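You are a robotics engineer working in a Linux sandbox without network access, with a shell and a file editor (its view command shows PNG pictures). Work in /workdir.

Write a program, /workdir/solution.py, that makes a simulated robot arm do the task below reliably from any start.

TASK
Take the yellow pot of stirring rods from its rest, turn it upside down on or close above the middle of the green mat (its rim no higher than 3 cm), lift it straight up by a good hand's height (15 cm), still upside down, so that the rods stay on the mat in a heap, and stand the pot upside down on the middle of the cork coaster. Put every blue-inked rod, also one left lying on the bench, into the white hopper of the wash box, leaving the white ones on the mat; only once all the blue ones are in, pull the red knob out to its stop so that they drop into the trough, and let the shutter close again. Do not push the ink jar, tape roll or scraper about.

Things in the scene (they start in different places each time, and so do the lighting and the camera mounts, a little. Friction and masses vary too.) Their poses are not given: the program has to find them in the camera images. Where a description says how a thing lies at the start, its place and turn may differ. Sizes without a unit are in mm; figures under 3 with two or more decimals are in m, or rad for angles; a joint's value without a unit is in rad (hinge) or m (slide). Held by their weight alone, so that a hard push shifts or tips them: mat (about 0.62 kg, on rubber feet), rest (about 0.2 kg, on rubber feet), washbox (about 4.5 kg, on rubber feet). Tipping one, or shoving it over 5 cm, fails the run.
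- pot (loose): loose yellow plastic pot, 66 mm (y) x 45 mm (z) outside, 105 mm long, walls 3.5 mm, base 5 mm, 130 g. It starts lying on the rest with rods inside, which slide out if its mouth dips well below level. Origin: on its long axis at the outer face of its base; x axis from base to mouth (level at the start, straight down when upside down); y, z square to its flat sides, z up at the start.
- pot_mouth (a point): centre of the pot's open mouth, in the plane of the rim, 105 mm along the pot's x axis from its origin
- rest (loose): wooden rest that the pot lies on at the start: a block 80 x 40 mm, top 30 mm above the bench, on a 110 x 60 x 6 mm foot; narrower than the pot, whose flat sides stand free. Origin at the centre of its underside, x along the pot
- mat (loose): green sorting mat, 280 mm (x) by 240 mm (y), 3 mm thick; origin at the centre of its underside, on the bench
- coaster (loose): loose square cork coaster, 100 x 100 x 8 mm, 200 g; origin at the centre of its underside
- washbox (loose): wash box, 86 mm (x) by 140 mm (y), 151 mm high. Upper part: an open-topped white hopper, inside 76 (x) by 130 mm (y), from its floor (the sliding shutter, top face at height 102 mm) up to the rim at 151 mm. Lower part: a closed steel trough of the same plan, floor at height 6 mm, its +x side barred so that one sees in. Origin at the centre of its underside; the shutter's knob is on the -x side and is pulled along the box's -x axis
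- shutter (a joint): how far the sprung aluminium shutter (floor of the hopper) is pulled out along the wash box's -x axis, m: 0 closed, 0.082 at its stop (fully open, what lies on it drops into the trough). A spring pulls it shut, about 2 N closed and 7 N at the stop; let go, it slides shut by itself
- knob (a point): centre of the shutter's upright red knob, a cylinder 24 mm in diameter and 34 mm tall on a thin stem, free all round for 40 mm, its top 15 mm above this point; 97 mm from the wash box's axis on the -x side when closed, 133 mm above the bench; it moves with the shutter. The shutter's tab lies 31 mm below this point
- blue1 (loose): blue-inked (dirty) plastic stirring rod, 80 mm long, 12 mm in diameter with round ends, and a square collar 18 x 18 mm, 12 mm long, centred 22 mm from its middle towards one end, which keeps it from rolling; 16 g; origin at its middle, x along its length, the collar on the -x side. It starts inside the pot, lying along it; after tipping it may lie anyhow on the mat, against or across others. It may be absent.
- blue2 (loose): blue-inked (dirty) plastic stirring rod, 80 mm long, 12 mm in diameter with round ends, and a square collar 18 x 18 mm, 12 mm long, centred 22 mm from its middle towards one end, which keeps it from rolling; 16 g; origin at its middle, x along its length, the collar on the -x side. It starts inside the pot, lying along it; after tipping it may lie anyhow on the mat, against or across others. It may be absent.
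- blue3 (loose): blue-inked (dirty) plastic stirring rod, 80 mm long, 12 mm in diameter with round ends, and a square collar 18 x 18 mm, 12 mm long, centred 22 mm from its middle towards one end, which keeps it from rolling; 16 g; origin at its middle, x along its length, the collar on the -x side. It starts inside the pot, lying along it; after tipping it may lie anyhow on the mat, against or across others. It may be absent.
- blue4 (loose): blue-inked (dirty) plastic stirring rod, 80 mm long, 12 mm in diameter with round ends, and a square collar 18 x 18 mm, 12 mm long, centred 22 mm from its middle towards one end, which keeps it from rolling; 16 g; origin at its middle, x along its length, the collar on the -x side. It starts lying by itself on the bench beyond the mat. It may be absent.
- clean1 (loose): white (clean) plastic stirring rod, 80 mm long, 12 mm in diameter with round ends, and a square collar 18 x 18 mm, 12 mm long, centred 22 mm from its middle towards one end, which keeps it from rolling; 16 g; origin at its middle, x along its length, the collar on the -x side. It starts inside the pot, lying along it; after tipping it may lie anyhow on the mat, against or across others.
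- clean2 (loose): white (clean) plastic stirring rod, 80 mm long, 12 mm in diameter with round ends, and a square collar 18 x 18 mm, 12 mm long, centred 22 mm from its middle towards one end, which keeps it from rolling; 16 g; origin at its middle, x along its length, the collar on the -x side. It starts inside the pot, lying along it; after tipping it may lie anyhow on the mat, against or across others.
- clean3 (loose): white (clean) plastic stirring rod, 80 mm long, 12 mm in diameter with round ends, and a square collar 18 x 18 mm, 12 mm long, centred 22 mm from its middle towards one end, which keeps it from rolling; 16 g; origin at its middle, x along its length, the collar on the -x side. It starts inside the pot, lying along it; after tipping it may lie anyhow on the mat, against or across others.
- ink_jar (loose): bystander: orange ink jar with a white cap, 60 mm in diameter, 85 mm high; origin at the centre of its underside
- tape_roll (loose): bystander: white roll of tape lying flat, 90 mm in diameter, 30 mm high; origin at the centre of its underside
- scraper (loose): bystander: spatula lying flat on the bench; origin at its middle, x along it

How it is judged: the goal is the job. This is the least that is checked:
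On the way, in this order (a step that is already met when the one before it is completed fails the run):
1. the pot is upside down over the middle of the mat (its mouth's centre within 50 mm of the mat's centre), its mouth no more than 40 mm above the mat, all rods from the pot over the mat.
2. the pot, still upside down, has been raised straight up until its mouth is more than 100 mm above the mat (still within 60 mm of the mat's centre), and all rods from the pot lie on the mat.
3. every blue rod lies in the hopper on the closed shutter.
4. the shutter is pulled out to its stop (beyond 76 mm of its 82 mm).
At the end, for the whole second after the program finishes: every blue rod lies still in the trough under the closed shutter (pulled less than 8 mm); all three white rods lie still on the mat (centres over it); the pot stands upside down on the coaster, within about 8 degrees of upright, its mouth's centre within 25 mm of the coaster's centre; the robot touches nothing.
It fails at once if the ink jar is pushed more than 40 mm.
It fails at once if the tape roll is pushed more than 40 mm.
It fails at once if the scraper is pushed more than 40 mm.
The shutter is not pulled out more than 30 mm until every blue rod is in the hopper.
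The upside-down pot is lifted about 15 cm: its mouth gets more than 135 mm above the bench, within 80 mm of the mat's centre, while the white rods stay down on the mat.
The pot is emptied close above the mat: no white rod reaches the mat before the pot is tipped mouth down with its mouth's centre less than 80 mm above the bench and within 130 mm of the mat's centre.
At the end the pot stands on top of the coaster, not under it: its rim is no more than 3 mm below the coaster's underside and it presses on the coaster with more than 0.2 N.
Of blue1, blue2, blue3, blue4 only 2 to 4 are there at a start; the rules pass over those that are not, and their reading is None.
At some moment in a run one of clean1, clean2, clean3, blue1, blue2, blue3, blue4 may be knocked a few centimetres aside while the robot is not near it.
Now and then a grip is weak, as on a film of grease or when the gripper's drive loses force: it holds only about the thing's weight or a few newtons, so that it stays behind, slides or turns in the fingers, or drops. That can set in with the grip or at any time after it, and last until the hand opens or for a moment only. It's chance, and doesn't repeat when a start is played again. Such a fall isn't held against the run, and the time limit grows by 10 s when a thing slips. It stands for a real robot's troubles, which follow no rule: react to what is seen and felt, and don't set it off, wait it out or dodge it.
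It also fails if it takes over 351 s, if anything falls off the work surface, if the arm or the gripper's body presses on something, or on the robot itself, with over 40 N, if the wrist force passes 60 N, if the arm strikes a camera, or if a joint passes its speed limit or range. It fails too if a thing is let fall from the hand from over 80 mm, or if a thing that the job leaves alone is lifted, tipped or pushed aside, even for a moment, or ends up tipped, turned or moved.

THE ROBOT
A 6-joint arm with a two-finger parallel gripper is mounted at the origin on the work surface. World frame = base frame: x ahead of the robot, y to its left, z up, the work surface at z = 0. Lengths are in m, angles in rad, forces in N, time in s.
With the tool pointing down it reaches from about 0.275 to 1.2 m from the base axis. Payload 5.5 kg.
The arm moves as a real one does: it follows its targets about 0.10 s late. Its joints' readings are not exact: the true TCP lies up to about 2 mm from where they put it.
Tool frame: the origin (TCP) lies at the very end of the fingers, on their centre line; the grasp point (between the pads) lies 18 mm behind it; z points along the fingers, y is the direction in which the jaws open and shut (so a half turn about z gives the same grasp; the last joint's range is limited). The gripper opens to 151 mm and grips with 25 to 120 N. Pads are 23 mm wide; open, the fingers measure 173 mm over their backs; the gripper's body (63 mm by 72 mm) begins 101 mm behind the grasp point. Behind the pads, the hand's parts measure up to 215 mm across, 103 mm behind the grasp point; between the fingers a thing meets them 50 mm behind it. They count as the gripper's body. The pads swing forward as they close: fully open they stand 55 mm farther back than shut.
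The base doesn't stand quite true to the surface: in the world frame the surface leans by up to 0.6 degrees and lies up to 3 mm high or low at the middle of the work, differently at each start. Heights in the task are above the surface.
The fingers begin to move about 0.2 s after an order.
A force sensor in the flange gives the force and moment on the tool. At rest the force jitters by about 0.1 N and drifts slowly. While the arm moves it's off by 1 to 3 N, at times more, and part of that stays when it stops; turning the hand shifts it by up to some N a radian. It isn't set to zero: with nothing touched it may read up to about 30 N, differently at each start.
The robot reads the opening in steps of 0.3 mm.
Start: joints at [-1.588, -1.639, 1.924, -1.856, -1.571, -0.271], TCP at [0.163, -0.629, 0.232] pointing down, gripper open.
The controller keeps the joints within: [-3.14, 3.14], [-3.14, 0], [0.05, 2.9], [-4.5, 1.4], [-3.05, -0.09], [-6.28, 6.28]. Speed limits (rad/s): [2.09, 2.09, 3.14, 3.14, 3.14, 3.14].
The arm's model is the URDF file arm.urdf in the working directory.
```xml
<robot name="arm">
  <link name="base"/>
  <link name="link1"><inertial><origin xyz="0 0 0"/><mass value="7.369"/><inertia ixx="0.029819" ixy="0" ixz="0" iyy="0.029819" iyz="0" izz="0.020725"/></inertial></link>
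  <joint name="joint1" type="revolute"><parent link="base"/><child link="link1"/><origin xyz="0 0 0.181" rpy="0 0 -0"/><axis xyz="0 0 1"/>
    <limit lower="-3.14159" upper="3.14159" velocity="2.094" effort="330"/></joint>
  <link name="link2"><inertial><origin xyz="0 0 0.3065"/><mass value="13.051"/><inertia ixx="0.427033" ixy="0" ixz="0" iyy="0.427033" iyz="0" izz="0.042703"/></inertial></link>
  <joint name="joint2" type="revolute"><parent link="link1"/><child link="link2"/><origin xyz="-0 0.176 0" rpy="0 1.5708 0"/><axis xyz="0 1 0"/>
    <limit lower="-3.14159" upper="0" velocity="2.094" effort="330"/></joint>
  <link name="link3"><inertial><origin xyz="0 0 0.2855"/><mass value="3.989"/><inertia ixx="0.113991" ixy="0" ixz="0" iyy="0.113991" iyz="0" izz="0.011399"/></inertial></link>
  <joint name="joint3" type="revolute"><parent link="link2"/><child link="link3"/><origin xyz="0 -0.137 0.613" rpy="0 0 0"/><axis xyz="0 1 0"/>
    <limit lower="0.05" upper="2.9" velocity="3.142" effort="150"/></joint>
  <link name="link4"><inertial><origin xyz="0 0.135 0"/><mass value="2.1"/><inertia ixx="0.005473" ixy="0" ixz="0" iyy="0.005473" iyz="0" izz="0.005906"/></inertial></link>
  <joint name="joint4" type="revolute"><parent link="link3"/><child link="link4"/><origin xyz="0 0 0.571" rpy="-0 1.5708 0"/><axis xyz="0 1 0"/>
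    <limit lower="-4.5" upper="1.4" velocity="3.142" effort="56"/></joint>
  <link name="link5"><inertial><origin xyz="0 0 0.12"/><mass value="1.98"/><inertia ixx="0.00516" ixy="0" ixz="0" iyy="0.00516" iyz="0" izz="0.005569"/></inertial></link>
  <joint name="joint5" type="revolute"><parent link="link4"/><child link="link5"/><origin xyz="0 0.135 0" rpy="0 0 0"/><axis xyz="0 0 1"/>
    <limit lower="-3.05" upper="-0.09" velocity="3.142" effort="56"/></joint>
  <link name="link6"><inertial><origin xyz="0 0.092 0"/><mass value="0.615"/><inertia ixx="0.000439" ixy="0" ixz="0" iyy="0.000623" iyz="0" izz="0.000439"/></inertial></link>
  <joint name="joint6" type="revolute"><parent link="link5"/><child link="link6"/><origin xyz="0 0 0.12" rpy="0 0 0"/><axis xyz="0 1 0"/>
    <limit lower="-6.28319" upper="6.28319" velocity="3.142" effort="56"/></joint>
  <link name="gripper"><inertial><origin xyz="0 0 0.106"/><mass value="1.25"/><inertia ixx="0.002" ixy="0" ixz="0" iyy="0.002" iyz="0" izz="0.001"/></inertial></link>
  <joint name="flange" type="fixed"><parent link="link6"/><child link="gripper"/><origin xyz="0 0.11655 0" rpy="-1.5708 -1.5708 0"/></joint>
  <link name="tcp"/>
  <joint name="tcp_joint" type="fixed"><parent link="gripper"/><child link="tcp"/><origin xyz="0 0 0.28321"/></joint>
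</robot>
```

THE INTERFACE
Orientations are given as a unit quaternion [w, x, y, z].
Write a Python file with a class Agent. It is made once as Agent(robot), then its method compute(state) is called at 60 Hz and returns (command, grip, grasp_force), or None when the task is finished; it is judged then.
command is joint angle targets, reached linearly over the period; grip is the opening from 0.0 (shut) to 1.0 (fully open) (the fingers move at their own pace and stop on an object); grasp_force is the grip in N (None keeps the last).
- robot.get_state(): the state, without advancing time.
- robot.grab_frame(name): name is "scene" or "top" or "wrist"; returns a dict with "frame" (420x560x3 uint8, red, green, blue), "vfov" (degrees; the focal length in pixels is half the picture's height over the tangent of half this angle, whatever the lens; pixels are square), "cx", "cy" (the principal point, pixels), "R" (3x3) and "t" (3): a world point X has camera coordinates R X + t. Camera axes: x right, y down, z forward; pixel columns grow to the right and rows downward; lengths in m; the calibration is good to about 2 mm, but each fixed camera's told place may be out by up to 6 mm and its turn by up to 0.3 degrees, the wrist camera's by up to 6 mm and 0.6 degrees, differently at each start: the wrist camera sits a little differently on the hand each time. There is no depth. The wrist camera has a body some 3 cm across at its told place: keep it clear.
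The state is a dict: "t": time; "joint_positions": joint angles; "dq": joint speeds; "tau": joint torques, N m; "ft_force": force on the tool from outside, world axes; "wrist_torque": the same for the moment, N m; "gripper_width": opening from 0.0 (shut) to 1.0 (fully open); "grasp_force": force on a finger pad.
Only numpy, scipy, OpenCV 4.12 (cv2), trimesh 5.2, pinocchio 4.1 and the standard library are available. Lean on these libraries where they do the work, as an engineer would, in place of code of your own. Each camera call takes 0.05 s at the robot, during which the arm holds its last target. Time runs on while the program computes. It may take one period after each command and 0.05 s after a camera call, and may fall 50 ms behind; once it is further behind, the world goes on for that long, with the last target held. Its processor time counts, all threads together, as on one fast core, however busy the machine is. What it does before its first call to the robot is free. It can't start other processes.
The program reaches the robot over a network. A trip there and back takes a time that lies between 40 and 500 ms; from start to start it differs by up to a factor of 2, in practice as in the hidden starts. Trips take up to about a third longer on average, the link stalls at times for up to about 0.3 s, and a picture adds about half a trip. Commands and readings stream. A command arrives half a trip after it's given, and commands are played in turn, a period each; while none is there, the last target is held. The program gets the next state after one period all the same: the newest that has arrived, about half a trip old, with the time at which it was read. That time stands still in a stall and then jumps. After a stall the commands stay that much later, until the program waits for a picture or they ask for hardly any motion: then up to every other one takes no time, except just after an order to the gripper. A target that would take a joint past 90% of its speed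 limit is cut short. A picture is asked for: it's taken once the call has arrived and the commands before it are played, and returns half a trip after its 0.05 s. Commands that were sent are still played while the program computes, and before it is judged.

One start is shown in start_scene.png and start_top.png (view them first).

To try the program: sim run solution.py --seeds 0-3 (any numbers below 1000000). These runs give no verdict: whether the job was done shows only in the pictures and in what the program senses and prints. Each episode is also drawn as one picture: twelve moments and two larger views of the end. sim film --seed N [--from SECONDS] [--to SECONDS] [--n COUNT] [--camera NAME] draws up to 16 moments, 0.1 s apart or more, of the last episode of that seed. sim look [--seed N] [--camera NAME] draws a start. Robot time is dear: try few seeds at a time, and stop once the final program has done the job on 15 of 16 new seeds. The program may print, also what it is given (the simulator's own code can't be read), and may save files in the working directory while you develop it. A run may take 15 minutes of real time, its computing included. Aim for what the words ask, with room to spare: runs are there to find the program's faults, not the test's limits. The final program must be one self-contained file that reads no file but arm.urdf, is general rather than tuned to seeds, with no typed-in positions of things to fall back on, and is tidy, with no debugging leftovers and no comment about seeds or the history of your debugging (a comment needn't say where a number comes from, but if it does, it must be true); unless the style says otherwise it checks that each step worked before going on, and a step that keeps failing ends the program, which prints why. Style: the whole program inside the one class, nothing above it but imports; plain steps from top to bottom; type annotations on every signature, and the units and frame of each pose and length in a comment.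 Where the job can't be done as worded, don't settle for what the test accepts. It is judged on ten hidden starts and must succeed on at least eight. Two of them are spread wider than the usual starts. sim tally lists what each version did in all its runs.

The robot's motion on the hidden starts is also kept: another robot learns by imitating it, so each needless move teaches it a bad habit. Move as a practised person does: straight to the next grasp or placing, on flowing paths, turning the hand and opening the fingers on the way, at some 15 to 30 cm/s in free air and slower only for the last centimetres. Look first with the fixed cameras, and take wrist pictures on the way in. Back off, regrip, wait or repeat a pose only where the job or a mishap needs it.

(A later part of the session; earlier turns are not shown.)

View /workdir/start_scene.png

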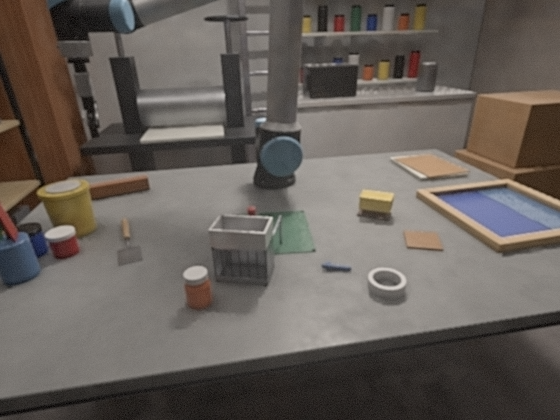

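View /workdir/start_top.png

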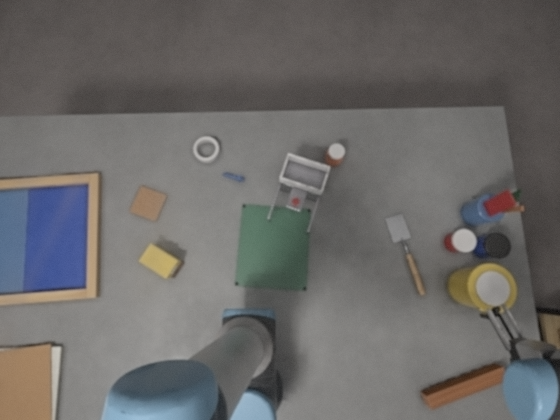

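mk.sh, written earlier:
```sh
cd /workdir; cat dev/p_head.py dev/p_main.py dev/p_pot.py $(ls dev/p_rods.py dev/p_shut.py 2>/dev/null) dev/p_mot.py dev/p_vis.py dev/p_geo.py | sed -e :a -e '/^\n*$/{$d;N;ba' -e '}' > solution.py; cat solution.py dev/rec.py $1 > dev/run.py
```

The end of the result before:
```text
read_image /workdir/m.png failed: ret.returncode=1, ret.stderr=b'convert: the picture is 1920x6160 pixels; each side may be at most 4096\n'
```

```bash
cd /workdir && python3 - <<'E'
import sys; sys.path.insert(0,'dev'); from ed import *
rep('p_mot.py','''    def reach(self''','''    def hand_yaw(self, yaw: float, place: np.ndarray, spare: float, period: float = np.pi) -> float:
        """The nearest like yaw at a place (m) that leaves the last joint some `spare` turn."""
        yaw = self.nearest_angle(yaw, self.pose[3], period)
        last = self.joints[5] + self.yaw_of(place) - self.yaw_of(self.pose) - (yaw - self.pose[3])
        return yaw + period * np.sign(last) * (abs(last) > self.JOINT_HIGH[5] - spare)

    def reach(self''')
rep('p_pot.py','yaw = self.nearest_angle(self.yaw_of(pot[:3, 1]) - np.pi / 2, self.pose[3])','yaw = self.hand_yaw(self.yaw_of(pot[:3, 1]) - np.pi / 2, pot[:3, 3], 0.3, 2 * np.pi)')
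rep('p_rods.py','yaw, place = self.nearest_angle(site.yaw, self.pose[3], np.pi), site.place','yaw, place = self.hand_yaw(site.yaw, site.place, 1.0), site.place')
rep('p_rods.py','''            yaw = self.nearest_angle(yaw, self.pose[3], np.pi)
''','''            yaw = self.hand_yaw(yaw, place, 0.2)
''')
rep('p_rods.py','self.nearest_angle(yaw, self.pose[3], np.pi / 2)','self.hand_yaw(yaw, end, 0.3, np.pi / 2)')
sub('p_rods.py','    def hopper_pose','        yield from self.move([(lifted, 0.12), *self.route(lifted, over, self.held_width)])','''    def hopper_pose(self, height: float, near: float | None = None) -> np.ndarray:
        """The hand pose, at a yaw `near` another, with the rod along the hopper `height` (m) up."""
        by_its_ends, box = self.held_width > 0.03, self.places["box"]
        place = self.apply(box, np.array([0.007 * (-1) ** self.in_hopper, 0.0, height]))
        yaw = self.yaw_of(box[:3, 0 if by_its_ends else 1])
        if near is None:
            return self.rod_pose(place, self.hand_yaw(yaw, place, 0.4))
        return self.rod_pose(place, self.nearest_angle(yaw, near, np.pi))

    def drop_in_hopper(self, grasp: SimpleNamespace) -> Step:
        """Lift the rod clear of the heap, carry it over the hopper and let it go inside."""
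        lifted = self.shifted(self.pose, grasp.above - grasp.rod.floor + 0.015)
        over = self.hopper_pose(self.HOPPER[1, 2] + 0.03)
''')
sub('p_rods.py','    def hopper_pose','    def drop_in_hopper','''    def hopper_pose(self, height: float, spare: float) -> np.ndarray:
        """The hand pose with the rod along the hopper, `height` (m) up; see also `hand_yaw`."""
        by_its_ends, box = self.held_width > 0.03, self.places["box"]
        place = self.apply(box, np.array([0.007 * (-1) ** self.in_hopper, 0.0, height]))
        yaw = self.hand_yaw(self.yaw_of(box[:3, 0 if by_its_ends else 1]), place, spare)
        return self.rod_pose(place, yaw)

''')
rep('p_rods.py','self.hopper_pose(self.HOPPER[1, 2] + 0.03)','self.hopper_pose(self.HOPPER[1, 2] + 0.03, 0.6)')
rep('p_rods.py','self.hopper_pose(height)','self.hopper_pose(height, 0.0)')
sub('p_rods.py','        if grasp.width < 0.03:','        self.load = self.rod_balls(self.rod_in_hand)','''        by_its_sides = grasp.width < 0.03
        if by_its_sides:
            yield from self.take_hold(0.006, 0.0205)
        else:  # wide jaws swing forward as they close, so they must not close far on nothing
            yield from self.take_hold(0.071, 0.085, 0.066)
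        self.rod_in_hand = self.apply(np.linalg.inv(self.hand_placement(self.pose)), grasp.rod.ends)
        if by_its_sides:
            self.rod_in_hand[:, 1] = 0.0  # the pads bring it into line
''')
rep('p_shut.py','''            at_knob = self.knob_pose(0.002)  # so''','''            box = self.places["box"]
            yaw = self.hand_yaw(self.yaw_of(box[:3, 1]), self.apply(box, self.KNOB), 0.5)
            at_knob = self.knob_pose(0.002, yaw)  # so''')
rep('p_shut.py','self.pull_knob()','self.pull_knob(yaw)')
rep('p_shut.py','self.heading(at_knob[3])','self.heading(yaw)')
sub('p_shut.py','    def pull_knob','        knob = self.apply(self.places["box"], self.KNOB - [pulled','''    def pull_knob(self, yaw: float) -> Step:
        """Grip the knob, draw it out and lead it back; give whether its stop was felt."""
        yield from self.take_hold(0.018, 0.028)
        yield from self.move([(self.knob_pose(self.SHUTTER_TRAVEL - 0.0015, yaw), 0.12)])
        beyond = self.knob_pose(self.SHUTTER_TRAVEL + 0.0085, yaw)
        at_stop = yield from self.creep(beyond, 2.2, self.places["box"][:3, 0], 2.0)
        yield from self.wait(0.3)
        at_stop = at_stop and abs(self.opening() - self.held_width) < 0.003
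        yield from self.move([(self.knob_pose(0.006, yaw), 0.12)])
        return at_stop

    def knob_pose(self, pulled: float, yaw: float) -> np.ndarray:
        """The hand pose at `yaw` with the pads on the knob, the shutter `pulled` out (m)."""
''')
rep('p_shut.py','''        """Pull the knob to its stop, lead it back, and see that the hopper is empty and shut."""''','''        """Pull the knob to its stop, lead it back, and see that the hopper is empty and shut.

        The jaws close fore and aft of the knob, so that the pull does not rely on friction.
        """''')
E
sh dev/mk.sh; awk 'length>100{print FILENAME":"FNR": "length": "$0}' dev/p_*.py; mv data/r_* data/old/; sim run dev/run.py --seeds 17-20;  python3 dev/pk.py data/r_*
```

```text
seed 17: ran (42.96 s, 0.35 s of it while the program computed)
  peaks (forces smoothed over 0.04 s; joint_speed as a share of its limit): {'wrist_N': 16.46, 'joint_speed': 0.77}
  printed:
    data/r_1799222158_d5f8.pkl
    9.8 inhand 20.5 [ 44.9  -0.1 -36.3] yaw 38.0 bench [-0.18  0.35] 1.9 4
    13.7 inhand 21.5 [ 44.8   0.  -37.5] yaw 38.0 bench [-0.18  0.35] 1.9 4
    15.5 inhand 21.8 [ 44.6   0.1 -37.8] yaw 38.0 bench [-0.18  0.35] 1.9 4
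    17.1 creep hit, left [-0.  -0.  -8.1  0.   0. ]
    21.2 rods 2 b1.5[9,9] w1.8[9,6] w1.5[10,6] w1.6[10,6] clutter 0
    21.2 pick blue cost 3.5 along -41 open 24 tip 2.3 margin 4.0 slide False lean 0.0
    23.2   width 8.6
    25.4 box shift [ 4.8 -4.6  0.1] -1.7
    25.4   rod hangs lower 13
    28.9 rods 1 b1.3[9,6] clutter 0
    28.9 pick blue cost 2.6 along 13 open 19 tip 2.3 margin 3.5 slide False lean 0.0
    30.7   width 9.4
    38.5 creep hit, left [-6.8  0.4 -0.  -0.   0. ]
    41.4 box shift [-0.5  0.4  0.3] 0.1
    41.4 s: done; the blue rods are in the trough and the pot stands on the coaster.
seed 18: ran (27.79 s, 0.41 s of it while the program computed)
  peaks (forces smoothed over 0.04 s; joint_speed as a share of its limit): {'wrist_N': 15.56, 'joint_speed': 0.55}
  printed:
    data/r_1799222158_cca9.pkl
    10.6 inhand 19.8 [ 45.4   0.  -36.2] yaw 40.0 bench [0.19 0.03] 1.8 6
    14.4 inhand 19.2 [ 45.6   0.  -35. ] yaw 40.0 bench [0.19 0.03] 1.8 6
    16.1 inhand 19.4 [ 45.5   0.1 -35.4] yaw 40.0 bench [0.3  0.09] 1.8 7
    17.8 creep hit, left [ 0.  -0.  -7.5  0.   0. ]
    21.9 rods 2 b1.4[9,31] w1.8[9,6] w1.8[10,6] clutter 5
    21.9 pick blue cost 3.1 along 25 open 24 tip 23.2 margin 4.0 slide False lean 0.0
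    24.0   width 8.6
    26.2 s: stopped, because the wrist camera does not see the knob.
seed 19: ran (62.97 s, 0.93 s of it while the program computed)
  peaks (forces smoothed over 0.04 s; joint_speed as a share of its limit): {'wrist_N': 14.49, 'joint_speed': 0.77}
  printed:
    data/r_1799222158_a7f7.pkl
    10.9 inhand 19.3 [ 46.4  -0.2 -34.4] yaw 36.0 bench [-0.03  0.21] -0.1 6
    14.8 inhand 19.1 [ 46.4  -0.2 -33.7] yaw 36.0 bench [-0.03  0.21] -0.1 6
    17.0 inhand 19.1 [ 46.2  -0.1 -33.4] yaw 36.0 bench [-0.03  0.21] -0.1 6
    18.5 creep hit, left [ 0.   0.  -8.4  0.   0. ]
    22.9 rods 2 b1.5[11,7] b1.4[10,8] b1.4[10,6] w1.8[9,6] w1.8[9,6] w1.7[11,6] clutter 6
    22.9 pick blue cost 3.1 along -33 open 34 tip 1.7 margin 4.0 slide False lean 0.0
    25.0   width 16.0
    27.2 box shift [ 1.3 -6.  -0. ] 0.0
    31.7 rods 2 b1.4[11,9] b1.3[9,6] w1.8[10,6] w1.8[9,6] w1.8[10,6] clutter 9
    31.7 pick blue cost 2.9 along -26 open 25 tip 2.0 margin 3.5 slide False lean 0.0
    33.7   width 16.3
    40.6 rods 2 b1.3[12,8] b0.7[17,10] w1.8[9,6] w1.8[10,6] w1.6[11,8] clutter 0
    40.6 pick blue cost 3.5 along -41 open 24 tip 2.3 margin 4.0 slide False lean 0.0
    42.6   width 8.6
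    44.7   rod hangs lower 13
    48.1 rods 1 b1.2[9,6] w1.8[10,6] w1.8[10,6] w1.8[10,6] clutter 0
    48.1 pick blue cost 1.6 along -2 open 24 tip 2.3 margin 4.0 slide False lean 0.0
    50.0   width 9.4
    58.5 creep hit, left [-4.7  1.7 -0.   0.   0. ]
    61.2 box shift [-3.8  7.6  0.3] 2.9
    61.2 s: done; the blue rods are in the trough and the pot stands on the coaster.
seed 20: ran (59.82 s, 0.89 s of it while the program computed)
  peaks (forces smoothed over 0.04 s; joint_speed as a share of its limit): {'wrist_N': 17.36, 'joint_speed': 0.76}
  printed:
    data/r_1799222158_4ef0.pkl
    9.1 inhand 21.2 [ 44.8  -0.3 -37.8] yaw 48.0 bench [ 0.11 -0.41] -0.2 7
    12.9 inhand 20.1 [ 45.1  -0.3 -36.5] yaw 48.0 bench [ 0.11 -0.41] -0.2 7
    15.0 inhand 20.1 [ 45.   -0.3 -36.5] yaw 48.0 bench [ 0.11 -0.41] -0.2 7
    16.5 creep hit, left [-0.  -0.  -7.8 -0.   0. ]
    20.8 rods 2 b1.4[11,33] b1.4[12,28] b1.3[10,28] w1.3[10,6] w1.3[9,6] w0.5[11,14] clutter 1
    20.8 pick blue cost 2.3 along -11 open 34 tip 1.7 margin 4.0 slide False lean 0.0
    23.2   width 16.3
    25.4 box shift [1.7 0.2 0.1] 0.4
    29.6 rods 2 b1.5[11,34] b1.2[10,29] w1.6[12,6] w1.1[9,6] w1.4[10,6] clutter 0
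    29.6 pick blue cost 9.7 along -25 open 24 tip 2.0 margin 3.0 slide True lean 0.0
    33.0   width 16.3
    39.5 rods 2 b1.3[10,6] w1.8[10,6] w1.8[10,6] w1.5[10,6] clutter 0
    39.5 pick blue cost 3.5 along -41 open 24 tip 2.3 margin 4.0 slide False lean 0.0
    41.5   width 8.6
    43.8   rod hangs lower 13
    46.8 rods 1 b1.2[9,6] w1.8[10,6] w1.2[10,14] w1.1[16,6] clutter 2
    46.8 pick blue cost 1.5 along -2 open 24 tip 2.3 margin 4.0 slide False lean 0.0
    48.5   width 9.4
    55.6 creep hit, left [-7.5  1.3  0.  -0.   0. ]
    58.3 box shift [0.1 0.1 0.4] -0.2
    58.3 s: done; the blue rods are in the trough and the pot stands on the coaster.
seed 17 drawn, picture: /workdir/pics/film_29_17.png
seed 18 drawn, picture: /workdir/pics/film_29_18.png
seed 19 drawn, picture: /workdir/pics/film_29_19.png
seed 20 drawn, picture: /workdir/pics/film_29_20.png
4 run
data/r_1799222158_4ef0.pkl
   55.7 [ 14.  -1. -10.] work_shutter/pull_knob/wait
data/r_1799222158_a7f7.pkl
   49.9 [-13.  -1.  16.] put_blue_rods_in_hopper/visit/pick_up/pick_up/take_hold/command
data/r_1799222158_cca9.pkl
   18.0 [-1. -0. 19.] empty_pot_and_put_it_down/stand_pot_on_coaster/open_fingers
data/r_1799222158_d5f8.pkl
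   7.5 [-3. -2. 15.] empty_pot_and_put_it_down/take_pot/take_hold/command
   38.7 [15. -1. -6.] work_shutter/pull_knob/wait
```

```bash
cd /workdir && cat > dev/t6.py <<'E'
from t3 import *
ims=[]
for fn in sys.argv[1:]:
    S,F=load(fn); D=[f for f in F if f['tag'] in('drop_in_hopper','work_shutter')]
    if not D: continue
    first=D[0]['ctx']['places']['box'].copy(); out=[]
    for f in D:
        v=V(f); a.places=dict(a.places,box=first); sh=[]; fit=type(a).fit
        def spy(*x,**k): r=fit(a,*x,**k); sh.append(round(r[1],2)); return r
        a.fit=spy
        try: a.measure_wash_box(v)
        except Exception as e: sh.append(repr(e)[:8])
        d=np.linalg.inv(first)@a.places['box']; print(fn[-8:],f['tag'][:4],[str(x) for x in sh],(d[:2,3]*1e3).round(1),((a.apply(d,a.KNOB)-a.KNOB)[:2]*1e3).round(1),np.degrees(d[1,0]).round(1))
        B=a.places['box']; v.rgb[v.hidden>0]*=.6
        ims.append(draw(a,v,[a.apply(B,a.corners(a.HOPPER)[1::2]),a.apply(B,a.KNOB+a.cylinder(.012,-.019,.015))],k=1))
sheet(ims[:16],4)
E
python3 dev/t6.py data/r_*cca9* data/r_*a7f7* data/r_*d5f8* data/r_*4ef0*; python3 dev/fl.py data/r_*a7f7* 49 50.3 6
```

View /workdir/m.png

```text
cca9.pkl drop ['0.23', 'Failure('] [0. 0.] [0. 0.] -0.0
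a7f7.pkl drop ['0.37', '0.17'] [ 1.3 -6. ] [ 1.3 -6. ] 0.0
a7f7.pkl drop ['0.39', '0.18'] [ 1.2 -5.7] [ 1.2 -5.7] 0.0
a7f7.pkl drop ['0.42', '0.39'] [ 0.8 -2.4] [ 0.8 -5.9] 2.0
a7f7.pkl drop ['0.45', '0.56'] [ 0.3 -2.3] [ 0.4 -6.3] 2.4
a7f7.pkl work ['0.42', '0.51'] [-1.9  2.2] [-1.8 -0.8] 1.8
d5f8.pkl drop ['0.38', '0.75'] [ 4.8 -4.6] [ 4.8 -1.7] -1.7
d5f8.pkl drop ['0.32', '0.83'] [ 4.6 -4.3] [ 4.7 -1.5] -1.7
d5f8.pkl work ['0.5', '0.58'] [4.4 0. ] [4.5 2.8] -1.7
4ef0.pkl drop ['0.35', '0.52'] [1.7 0.2] [ 1.7 -0.5] 0.4
4ef0.pkl drop ['0.67', '0.5'] [2.  0.2] [ 2. -0.] 0.1
4ef0.pkl drop ['0.36', '0.34'] [ 2.4 -3. ] [ 2.4 -2.2] -0.5
4ef0.pkl drop ['0.5', '0.57'] [2.  0.2] [ 2.  -0.1] 0.2
4ef0.pkl work ['0.53', '0.65'] [1.8 0.3] [ 1.8 -0.2] 0.3
49.01 [599.8 -45.6  20.9] [92.  0.] | [604.8 -28.   43.7] -0.0 [ -6.1 -18.6  17.2] 23.9 0.0 ['move', 'command']
49.11 [599.8 -45.6  14.7] [92.  0.] | [600.9 -41.8  32.7] -0.0 [ -6.4 -18.9  16.9] 23.9 0.0 ['move', 'command']
49.21 [599.8 -45.6   8.7] [92.  0.] | [599.9 -45.4  23.7] 0.0 [ -6.2 -16.7  17. ] 23.9 0.0 ['move', 'command']
49.31 [599.8 -45.6   4. ] [92.  0.] | [599.8 -45.7  16.8] 0.0 [ -6.5 -16.9  17. ] 23.9 0.0 ['move', 'command']
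49.40 [599.8 -45.6   2.5] [92.  0.] | [599.8 -45.7  11.3] 0.0 [ -6.3 -16.5  17.6] 23.9 0.0 ['move', 'command']
49.51 [599.8 -45.6   2.5] [92.  0.] | [599.7 -45.6   5.6] 0.0 [ -6.4 -16.6  16.7] 23.9 0.0 ['take_hold', 'command']
49.61 [599.8 -45.6   2.5] [92.  0.] | [599.7 -45.6   2.9] 0.0 [ -6.8 -16.7  16.8] 23.9 0.0 ['take_hold', 'command']
49.70 [599.8 -45.6   2.5] [92.  0.] | [599.7 -45.6   2.4] 0.0 [ -6.2 -16.6  17.4] 23.9 0.0 ['take_hold', 'command']
49.79 [599.8 -45.6   2.5] [92.  0.] | [599.8 -45.6   2.4] 0.0 [ -6.4 -16.8  17.3] 23.4 0.0 ['take_hold', 'command']
49.90 [599.8 -45.6   3.1] [92.  0.] | [599.9 -45.8   2.6] -0.0 [-10.8 -16.3  28.7] 9.4 26.4 ['take_hold', 'command']
50.01 [599.8 -45.6   3.7] [92.  0.] | [599.9 -45.8   2.7] -0.0 [-10.3 -16.6  25.7] 9.4 25.9 ['move', 'command']
50.10 [599.8 -45.6   4.8] [92.  0.] | [599.9 -45.7   3. ] -0.0 [ -5.7 -16.9  17.3] 9.4 24.9 ['move', 'command']
50.20 [599.8 -45.6  10.4] [92.  0.] | [599.9 -45.7   3.6] -0.0 [ -6.  -16.8  17.2] 9.4 24.9 ['move', 'command']
```

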